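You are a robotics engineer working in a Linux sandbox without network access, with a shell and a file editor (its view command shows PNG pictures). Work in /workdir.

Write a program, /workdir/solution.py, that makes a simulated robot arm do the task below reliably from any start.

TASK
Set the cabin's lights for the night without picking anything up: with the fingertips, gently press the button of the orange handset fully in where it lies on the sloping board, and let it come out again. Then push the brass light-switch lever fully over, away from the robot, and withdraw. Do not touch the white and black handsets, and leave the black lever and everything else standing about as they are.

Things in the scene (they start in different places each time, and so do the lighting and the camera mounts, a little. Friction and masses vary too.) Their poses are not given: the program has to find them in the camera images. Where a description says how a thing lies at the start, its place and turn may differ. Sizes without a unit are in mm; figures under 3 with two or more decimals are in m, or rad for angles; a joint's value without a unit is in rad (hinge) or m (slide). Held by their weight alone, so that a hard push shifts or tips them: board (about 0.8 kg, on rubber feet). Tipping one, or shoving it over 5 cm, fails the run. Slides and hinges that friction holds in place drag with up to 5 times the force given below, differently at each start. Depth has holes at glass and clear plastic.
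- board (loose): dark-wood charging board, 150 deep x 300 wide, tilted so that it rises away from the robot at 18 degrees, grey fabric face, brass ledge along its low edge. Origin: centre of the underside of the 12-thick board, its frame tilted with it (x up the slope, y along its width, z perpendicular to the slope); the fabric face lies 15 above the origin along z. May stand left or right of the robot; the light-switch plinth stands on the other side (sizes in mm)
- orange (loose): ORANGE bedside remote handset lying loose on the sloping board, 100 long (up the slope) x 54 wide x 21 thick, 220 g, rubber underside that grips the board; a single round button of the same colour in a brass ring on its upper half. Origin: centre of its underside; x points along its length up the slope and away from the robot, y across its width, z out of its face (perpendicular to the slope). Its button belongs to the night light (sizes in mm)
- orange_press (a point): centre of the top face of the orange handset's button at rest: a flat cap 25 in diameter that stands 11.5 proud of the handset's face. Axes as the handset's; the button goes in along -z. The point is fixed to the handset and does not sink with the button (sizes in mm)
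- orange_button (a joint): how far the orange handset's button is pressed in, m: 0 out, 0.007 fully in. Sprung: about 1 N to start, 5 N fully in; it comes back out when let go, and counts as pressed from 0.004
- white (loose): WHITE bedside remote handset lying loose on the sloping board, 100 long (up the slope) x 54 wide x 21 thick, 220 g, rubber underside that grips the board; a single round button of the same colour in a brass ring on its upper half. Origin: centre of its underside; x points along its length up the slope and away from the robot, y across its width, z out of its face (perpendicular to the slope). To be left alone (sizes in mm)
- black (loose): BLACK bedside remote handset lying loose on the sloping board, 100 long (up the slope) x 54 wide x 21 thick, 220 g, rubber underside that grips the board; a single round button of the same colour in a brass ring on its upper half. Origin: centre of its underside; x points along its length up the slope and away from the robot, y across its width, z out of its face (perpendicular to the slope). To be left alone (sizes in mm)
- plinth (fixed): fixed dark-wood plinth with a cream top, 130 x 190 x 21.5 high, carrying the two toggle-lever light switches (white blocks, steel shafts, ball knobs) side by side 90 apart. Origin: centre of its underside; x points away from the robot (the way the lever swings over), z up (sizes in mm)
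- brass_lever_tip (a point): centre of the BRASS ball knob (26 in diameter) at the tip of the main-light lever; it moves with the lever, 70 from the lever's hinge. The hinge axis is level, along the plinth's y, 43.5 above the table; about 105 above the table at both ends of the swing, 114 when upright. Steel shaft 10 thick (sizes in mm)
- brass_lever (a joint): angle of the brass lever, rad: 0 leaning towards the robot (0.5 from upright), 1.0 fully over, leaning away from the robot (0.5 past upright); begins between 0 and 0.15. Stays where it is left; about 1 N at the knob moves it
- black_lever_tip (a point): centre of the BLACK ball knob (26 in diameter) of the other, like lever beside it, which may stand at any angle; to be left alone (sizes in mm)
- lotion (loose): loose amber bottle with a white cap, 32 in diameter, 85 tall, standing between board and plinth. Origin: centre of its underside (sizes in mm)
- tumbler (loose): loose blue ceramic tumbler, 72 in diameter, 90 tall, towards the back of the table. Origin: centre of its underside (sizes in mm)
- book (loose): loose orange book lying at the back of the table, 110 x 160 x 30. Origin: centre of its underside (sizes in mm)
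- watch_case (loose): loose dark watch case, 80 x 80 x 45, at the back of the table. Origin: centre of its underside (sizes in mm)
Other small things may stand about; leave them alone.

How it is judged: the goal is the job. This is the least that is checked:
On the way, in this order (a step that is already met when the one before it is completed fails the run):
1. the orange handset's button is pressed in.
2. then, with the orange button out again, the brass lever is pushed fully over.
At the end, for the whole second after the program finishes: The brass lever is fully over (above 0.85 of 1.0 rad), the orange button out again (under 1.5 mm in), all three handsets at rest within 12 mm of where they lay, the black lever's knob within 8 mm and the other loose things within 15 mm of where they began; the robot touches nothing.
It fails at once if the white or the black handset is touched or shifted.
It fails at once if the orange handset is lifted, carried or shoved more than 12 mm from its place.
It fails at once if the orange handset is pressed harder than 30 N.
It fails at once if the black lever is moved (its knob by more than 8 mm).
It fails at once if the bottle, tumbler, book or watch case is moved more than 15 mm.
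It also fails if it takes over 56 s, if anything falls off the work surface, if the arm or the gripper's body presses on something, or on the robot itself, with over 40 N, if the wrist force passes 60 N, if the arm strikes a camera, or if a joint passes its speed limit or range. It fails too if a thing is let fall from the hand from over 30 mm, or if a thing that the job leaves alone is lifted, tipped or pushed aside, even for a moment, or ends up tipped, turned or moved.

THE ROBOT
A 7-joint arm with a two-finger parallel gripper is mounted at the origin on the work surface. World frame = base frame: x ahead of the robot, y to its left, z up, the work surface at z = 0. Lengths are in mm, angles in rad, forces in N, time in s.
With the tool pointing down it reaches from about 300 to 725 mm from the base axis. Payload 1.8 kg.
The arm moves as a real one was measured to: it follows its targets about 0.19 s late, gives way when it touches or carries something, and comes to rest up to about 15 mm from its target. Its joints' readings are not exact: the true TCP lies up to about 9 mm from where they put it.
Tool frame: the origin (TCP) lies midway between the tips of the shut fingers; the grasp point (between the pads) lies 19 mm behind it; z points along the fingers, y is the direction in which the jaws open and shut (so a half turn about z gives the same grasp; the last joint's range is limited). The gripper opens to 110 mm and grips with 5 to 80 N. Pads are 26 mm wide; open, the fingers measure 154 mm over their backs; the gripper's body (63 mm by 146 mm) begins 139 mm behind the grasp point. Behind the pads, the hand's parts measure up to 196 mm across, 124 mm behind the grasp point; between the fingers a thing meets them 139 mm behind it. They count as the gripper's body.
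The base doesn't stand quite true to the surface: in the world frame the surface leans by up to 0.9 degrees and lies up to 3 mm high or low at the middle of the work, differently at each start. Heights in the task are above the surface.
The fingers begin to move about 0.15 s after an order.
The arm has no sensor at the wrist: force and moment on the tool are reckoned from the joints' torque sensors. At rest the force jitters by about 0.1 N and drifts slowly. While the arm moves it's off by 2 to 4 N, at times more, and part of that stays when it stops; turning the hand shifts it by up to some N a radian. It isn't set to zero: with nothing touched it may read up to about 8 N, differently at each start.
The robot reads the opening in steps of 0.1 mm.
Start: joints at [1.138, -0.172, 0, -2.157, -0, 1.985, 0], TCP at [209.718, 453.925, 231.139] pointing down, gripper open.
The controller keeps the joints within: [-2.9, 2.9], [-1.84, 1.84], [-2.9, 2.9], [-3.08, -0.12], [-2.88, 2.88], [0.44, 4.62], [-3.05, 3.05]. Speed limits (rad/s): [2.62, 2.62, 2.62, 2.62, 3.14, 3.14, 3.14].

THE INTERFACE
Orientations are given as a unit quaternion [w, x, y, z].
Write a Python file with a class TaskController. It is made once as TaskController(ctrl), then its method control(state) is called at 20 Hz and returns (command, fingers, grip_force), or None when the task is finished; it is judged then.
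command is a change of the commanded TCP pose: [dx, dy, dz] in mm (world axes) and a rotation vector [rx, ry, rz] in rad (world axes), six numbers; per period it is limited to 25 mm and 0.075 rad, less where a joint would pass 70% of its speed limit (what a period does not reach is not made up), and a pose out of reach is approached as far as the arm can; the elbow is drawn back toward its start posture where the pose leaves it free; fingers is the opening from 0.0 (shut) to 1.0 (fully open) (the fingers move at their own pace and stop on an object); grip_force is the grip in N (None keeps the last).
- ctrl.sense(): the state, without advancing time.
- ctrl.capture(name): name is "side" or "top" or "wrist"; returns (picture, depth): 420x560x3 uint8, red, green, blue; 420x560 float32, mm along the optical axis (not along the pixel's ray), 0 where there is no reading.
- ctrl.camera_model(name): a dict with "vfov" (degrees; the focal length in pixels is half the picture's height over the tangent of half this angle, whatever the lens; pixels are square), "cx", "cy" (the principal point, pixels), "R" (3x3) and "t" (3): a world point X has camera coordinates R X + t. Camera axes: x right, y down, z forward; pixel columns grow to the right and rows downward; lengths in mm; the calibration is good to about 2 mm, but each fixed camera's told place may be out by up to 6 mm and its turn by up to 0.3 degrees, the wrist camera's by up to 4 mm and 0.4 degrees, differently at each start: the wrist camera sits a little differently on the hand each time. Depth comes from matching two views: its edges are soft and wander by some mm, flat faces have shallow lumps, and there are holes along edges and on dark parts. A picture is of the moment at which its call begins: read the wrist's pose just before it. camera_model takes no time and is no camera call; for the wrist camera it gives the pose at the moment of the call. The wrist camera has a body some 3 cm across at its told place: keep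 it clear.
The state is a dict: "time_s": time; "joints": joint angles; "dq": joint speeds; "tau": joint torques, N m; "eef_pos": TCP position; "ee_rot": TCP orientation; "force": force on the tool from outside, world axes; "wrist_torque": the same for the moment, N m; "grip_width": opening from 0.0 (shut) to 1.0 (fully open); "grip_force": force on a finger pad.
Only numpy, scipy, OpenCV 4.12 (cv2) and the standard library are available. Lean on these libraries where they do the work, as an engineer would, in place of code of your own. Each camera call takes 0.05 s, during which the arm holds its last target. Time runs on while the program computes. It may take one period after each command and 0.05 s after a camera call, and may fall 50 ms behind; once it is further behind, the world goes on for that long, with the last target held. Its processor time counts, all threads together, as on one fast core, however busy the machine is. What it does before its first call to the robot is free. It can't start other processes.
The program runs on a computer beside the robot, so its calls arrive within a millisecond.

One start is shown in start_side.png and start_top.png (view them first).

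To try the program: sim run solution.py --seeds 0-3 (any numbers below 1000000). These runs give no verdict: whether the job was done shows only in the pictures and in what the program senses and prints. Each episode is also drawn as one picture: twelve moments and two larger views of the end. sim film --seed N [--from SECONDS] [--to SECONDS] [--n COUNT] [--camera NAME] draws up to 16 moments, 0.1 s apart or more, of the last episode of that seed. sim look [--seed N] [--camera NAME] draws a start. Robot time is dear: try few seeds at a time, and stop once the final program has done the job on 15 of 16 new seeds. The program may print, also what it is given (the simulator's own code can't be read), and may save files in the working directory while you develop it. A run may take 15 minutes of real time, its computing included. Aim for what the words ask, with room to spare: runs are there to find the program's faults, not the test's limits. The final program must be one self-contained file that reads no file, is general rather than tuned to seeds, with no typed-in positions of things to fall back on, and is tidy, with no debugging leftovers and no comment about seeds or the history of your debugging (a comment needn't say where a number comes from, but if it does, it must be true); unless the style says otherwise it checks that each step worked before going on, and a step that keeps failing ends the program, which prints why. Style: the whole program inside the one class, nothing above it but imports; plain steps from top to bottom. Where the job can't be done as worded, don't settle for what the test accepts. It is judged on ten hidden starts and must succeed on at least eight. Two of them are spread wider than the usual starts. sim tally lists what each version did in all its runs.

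View /workdir/start_side.png

View /workdir/start_top.png

```bash
cd /workdir; ls -la; sim --help; sim run --help; sim look --help; sim film --help; nproc; python3 -V
```

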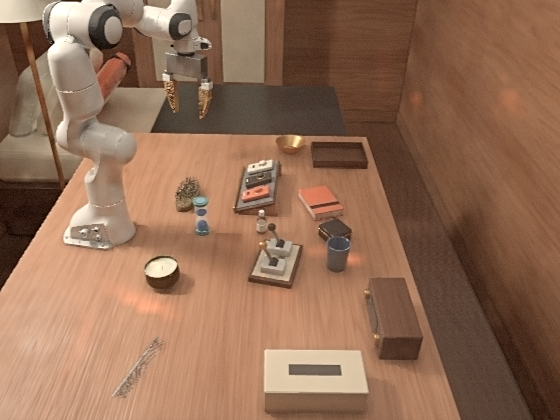

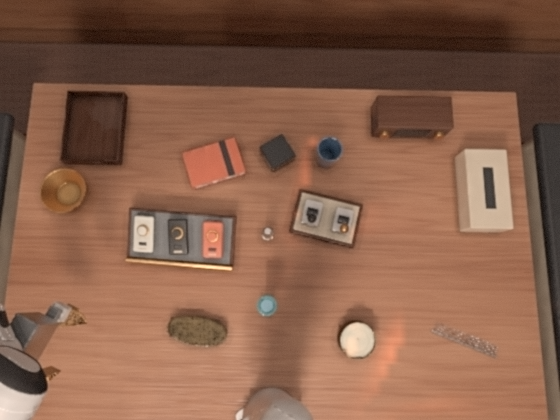

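```text
total 620
drwxr-xr-x  3 agent agent   4096 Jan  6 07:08 .
drwxr-xr-x 23 root  root    4096 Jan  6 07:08 ..
drwxr-xr-x  2 agent agent   4096 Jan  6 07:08 pics
-rw-r--r--  1 agent agent 330578 Jan  1  1970 start_side.png
-rw-r--r--  1 agent agent 289691 Jan  1  1970 start_top.png
usage: sim [-h] {run,look,film,tally} ...

positional arguments:
  {run,look,film,tally}

options:
  -h, --help            show this help message and exit
usage: sim run [-h] [--seeds SEEDS] [--film] program

positional arguments:
  program

options:
  -h, --help     show this help message and exit
  --seeds SEEDS
  --film
usage: sim look [-h] [--seed SEED] [--camera CAMERA]

options:
  -h, --help       show this help message and exit
  --seed SEED
  --camera CAMERA
usage: sim film [-h] [--seed SEED] [--from START] [--to STOP] [--n N]
                [--camera CAMERA]

options:
  -h, --help       show this help message and exit
  --seed SEED
  --from START
  --to STOP
  --n N
  --camera CAMERA
4
Python 3.13.15
```

```bash
cd /workdir; for s in 1 2 3 4 5 6; do sim look --seed $s --camera top; done; sim look --seed 1 --camera wrist; ls pics; python3 -c "import cv2,scipy,matplotlib"
```

```text
picture: /workdir/pics/look_1.png
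picture: /workdir/pics/look_2.png
picture: /workdir/pics/look_3.png
picture: /workdir/pics/look_4.png
picture: /workdir/pics/look_5.png
picture: /workdir/pics/look_6.png
picture: /workdir/pics/look_7.png
look_1.png
look_2.png
look_3.png
look_4.png
look_5.png
look_6.png
look_7.png
Traceback (most recent call last):
  File "<string>", line 1, in <module>
    import cv2,scipy,matplotlib
ModuleNotFoundError: No module named 'matplotlib'
```

```bash
cd /workdir; python3 -c "
import cv2,numpy as np
im=[cv2.imread(f'pics/look_{i}.png') for i in range(1,8)]
print([i.shape for i in im])
cv2.imwrite('m.png',np.vstack([np.hstack(im[0:3]),np.hstack(im[3:6])]))"
```

View /workdir/m.png

View /workdir/pics/look_7.png

```text
[(420, 560, 3), (420, 560, 3), (420, 560, 3), (420, 560, 3), (420, 560, 3), (420, 560, 3), (420, 560, 3)]
```

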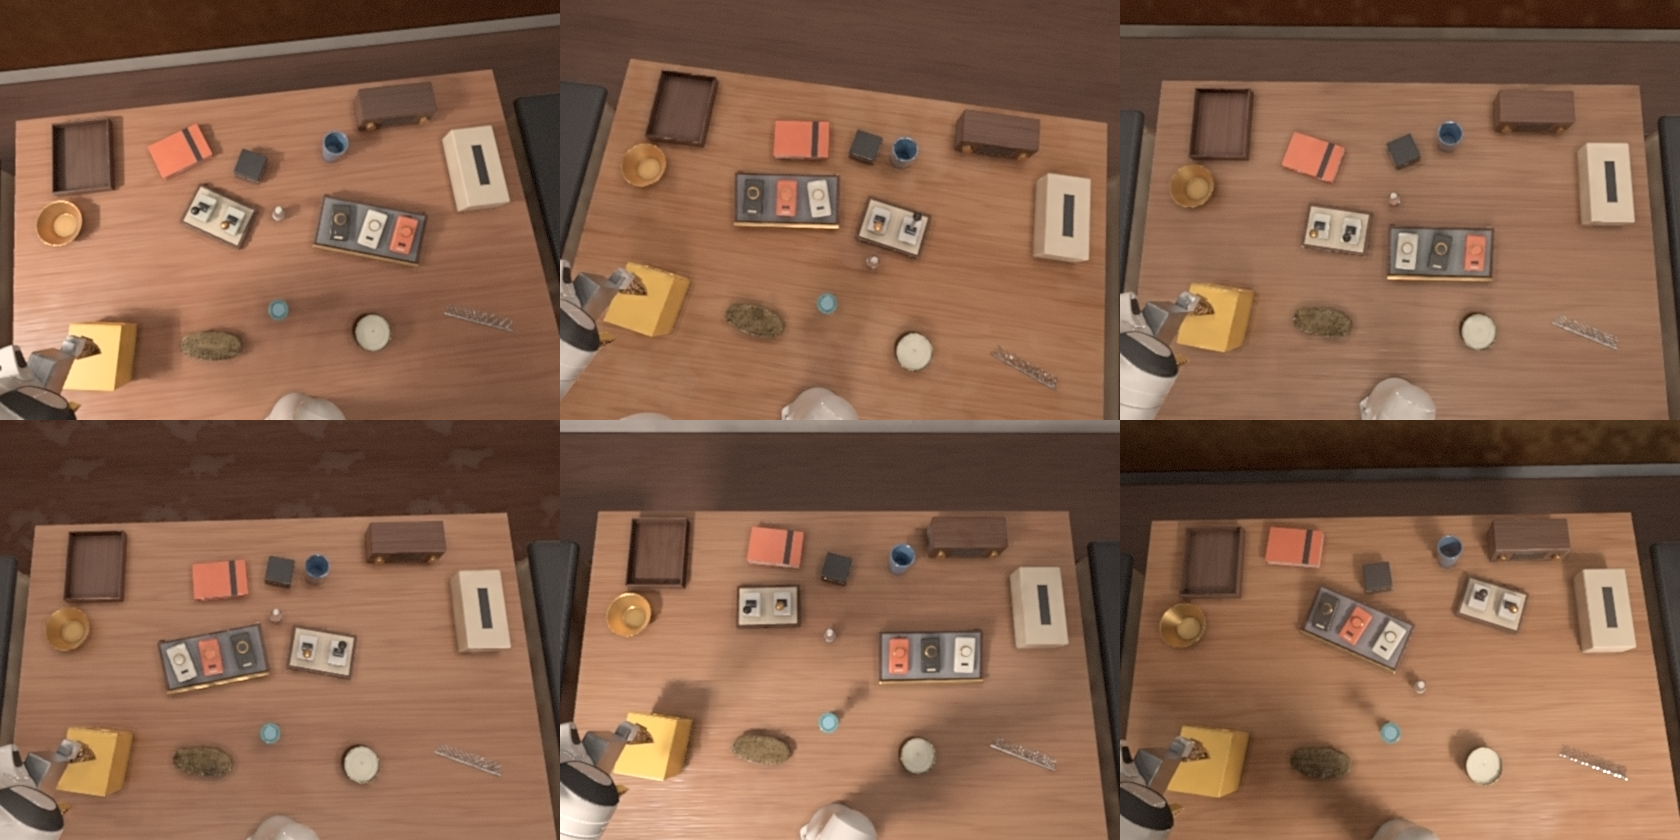

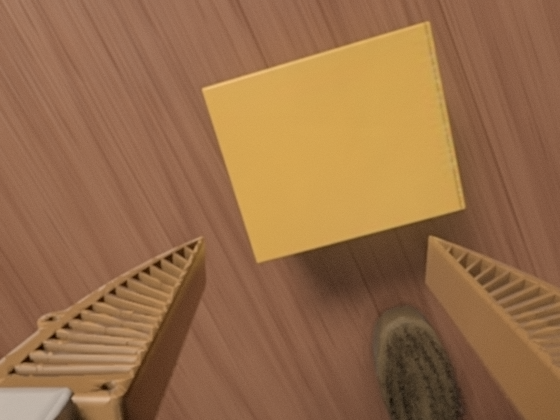

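```bash
cd /workdir; mkdir -p data; cat > probe.py <<'E'
import numpy as np, pickle, time, os
class TaskController:
    def __init__(s, ctrl):
        s.c=ctrl; s.n=0
    def control(s, st):
        s.n+=1
        if s.n==1:
            s.d={'st':st}
            for n in ('top','side','wrist'):
                s.d[n]=(s.c.camera_model(n),)+tuple(s.c.capture(n))
            print(st); print({n:s.d[n][0] for n in ('top','side','wrist')})
        if s.n<40: return np.zeros(6),0.0,20
        s.d['st2']=st
        s.d['wrist2']=(s.c.camera_model('wrist'),)+tuple(s.c.capture('wrist'))
        print(st)
        k=len(os.listdir('/workdir/data'))
        pickle.dump(s.d,open(f'/workdir/data/p{k}.pkl','wb'))
E
sim run probe.py --seeds 0-1; ls data
```

```text
seed 0: ran (3.45 s)
  peaks (forces smoothed over 0.04 s; joint_speed as a share of its limit): {'wrist_N': 0.04, 'joint_speed': 0.0}
  printed:
    {'time_s': 0.0, 'joints': array([ 1.13798984e+00, -1.72431989e-01, -5.23829506e-04, -2.15574819e+00,
           -3.69751095e-08,  1.98526288e+00,  1.93496802e-05]), 'dq': array([-2.58488288e-03, -7.76641255e-04, -1.84024990e-03,  6.06798894e-05,
            1.36948865e-03,  4.00135611e-03,  3.56511760e-04]), 'tau': array([  0.56151989, -28.95198141,   0.38453256,  25.67001668,
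             1.06514693,   2.08314407,  -0.16897626]), 'eef_pos': array([210.18753686, 454.33520314, 231.96748347]), 'ee_rot': array([-5.62060964e-04,  8.42586749e-01,  5.38559766e-01,  7.95908346e-04]), 'force': array([ 2.10255577,  2.43826406, -3.98184525]), 'wrist_torque': array([ 0.28648646, -0.52003211, -0.16839964]), 'grip_force': 0.0, 'grip_width': 0.9995294117647058}
    {'top': {'vfov': 52.97862927596199, 'cx': 276.3157859241566, 'cy': 210.3281524074347, 'R': array([[ 0.02248426, -0.99973581, -0.00477179],
           [-0.97828108, -0.02101747, -0.20621441],
           [ 0.20605964,  0.00930473, -0.97849519]]), 't': array([  -9.7410775 ,  553.07914073, 1136.54536746])}, 'side': {'vfov': 44.49884631327468, 'cx': 275.1758230836056, 'cy': 208.413927423721, 'R': array([[ 0.99856744, -0.05188114, -0.0130928 ],
           [-0.04002168, -0.56177421, -0.82632198],
           [ 0.03551533,  0.82566221, -0.5630458 ]]), 't': array([-543.84763868,  100.56535717, 1703.62948068])}, 'wrist': {'vfov': 48.01770659539301, 'cx': 281.81060786900173, 'cy': 205.36676364101655, 'R': array([[ 9.07348052e-01, -4.20380165e-01, -1.68955093e-04],
           [-4.07021939e-01, -8.78616044e-01,  2.49733835e-01],
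           [-1.05131597e-01, -2.26526740e-01, -9.68314506e-01]]), 't': array([ 20.69193001, 451.54492011, 585.46352826])}}
    {'time_s': 2.1, 'joints': array([ 1.13800102e+00, -1.72416217e-01, -5.45392338e-04, -2.15575502e+00,
           -1.23966779e-05,  1.98530391e+00,  1.52505516e-06]), 'dq': array([-2.98528185e-04, -9.13098757e-06,  3.72974913e-04,  1.00009483e-04,
           -1.85575501e-03,  1.19427351e-04,  1.44773573e-05]), 'tau': array([  0.702715  , -29.0269776 ,   0.52371236,  25.71700603,
             1.12675142,   2.07976289,  -0.1796954 ]), 'eef_pos': array([210.1990553 , 454.34064989, 231.95999324]), 'ee_rot': array([-5.63800819e-04,  8.42583315e-01,  5.38565121e-01,  8.05736089e-04]), 'force': array([ 2.39133393,  2.35008068, -4.09397459]), 'wrist_torque': array([ 0.27149294, -0.56833623, -0.16653886]), 'grip_force': 0.0, 'grip_width': 0.003764705882352941}
seed 1: ran (3.45 s)
  peaks (forces smoothed over 0.04 s; joint_speed as a share of its limit): {'wrist_N': 0.04, 'joint_speed': 0.0}
  printed:
    {'time_s': 0.0, 'joints': array([ 1.13800194e+00, -1.72408533e-01, -5.16170542e-04, -2.15575601e+00,
            3.52316225e-06,  1.98529773e+00, -5.25194756e-06]), 'dq': array([-0.00200055, -0.00036966,  0.00260667,  0.0021602 ,  0.00139648,
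            0.00194288,  0.00106675]), 'tau': array([  0.62607114, -26.85613499,   0.47969122,  26.1931848 ,
             0.7784087 ,   3.19000631,  -0.18900942]), 'eef_pos': array([210.18051736, 454.34553331, 231.95513066]), 'ee_rot': array([-5.63837089e-04,  8.42575218e-01,  5.38577802e-01,  7.96896016e-04]), 'force': array([-0.07972894, -3.46727708, -1.05760677]), 'wrist_torque': array([-0.15638261,  0.05263743, -0.18211457]), 'grip_force': 0.0, 'grip_width': 0.9995294117647058}
    {'top': {'vfov': 52.97862927596199, 'cx': 276.3157859241566, 'cy': 210.3281524074347, 'R': array([[-1.18158763e-01, -9.92994320e-01,  8.86898614e-04],
           [-9.72593250e-01,  1.15550981e-01, -2.01768036e-01],
           [ 2.00252031e-01, -2.47032531e-02, -9.79432935e-01]]), 't': array([  59.92229828,  553.3890209 , 1119.53227222])}, 'side': {'vfov': 44.49884631327468, 'cx': 275.1758230836056, 'cy': 208.413927423721, 'R': array([[ 0.99948226, -0.02586784, -0.0191327 ],
           [-0.03037627, -0.56263246, -0.82614889],
           [ 0.01060601,  0.82630235, -0.56312693]]), 't': array([-531.00524536,  104.38985863, 1714.09348723])}, 'wrist': {'vfov': 48.01770659539301, 'cx': 281.81060786900173, 'cy': 205.36676364101655, 'R': array([[ 9.07358258e-01, -4.20358139e-01, -1.64804732e-04],
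           [-4.07000981e-01, -8.78624261e-01,  2.49739084e-01],
           [-1.05124658e-01, -2.26535745e-01, -9.68313153e-01]]), 't': array([ 20.68791573, 451.5443384 , 585.46534006])}}
    {'time_s': 2.1, 'joints': array([ 1.13799548e+00, -1.72419576e-01, -5.02875966e-04, -2.15575378e+00,
            5.45839716e-06,  1.98530463e+00,  1.94079912e-05]), 'dq': array([-0.00152797, -0.00038246, -0.00089115, -0.00027637, -0.00109336,
            0.00043963,  0.00010713]), 'tau': array([  0.55935326, -26.78893462,   0.40529141,  26.08366806,
             0.77445686,   3.16140504,  -0.18418726]), 'eef_pos': array([210.17908459, 454.35111755, 231.96232438]), 'ee_rot': array([-5.69068859e-04,  8.42580270e-01,  5.38569880e-01,  8.05519408e-04]), 'force': array([-0.1180341 , -3.33443063, -0.67179297]), 'wrist_torque': array([-0.14445755,  0.0614908 , -0.1785296 ]), 'grip_force': 0.0, 'grip_width': 0.003764705882352941}
seed 0 drawn, picture: /workdir/pics/film_2_0.png
seed 1 drawn, picture: /workdir/pics/film_2_1.png
2 run
p0.pkl
p1.pkl
```

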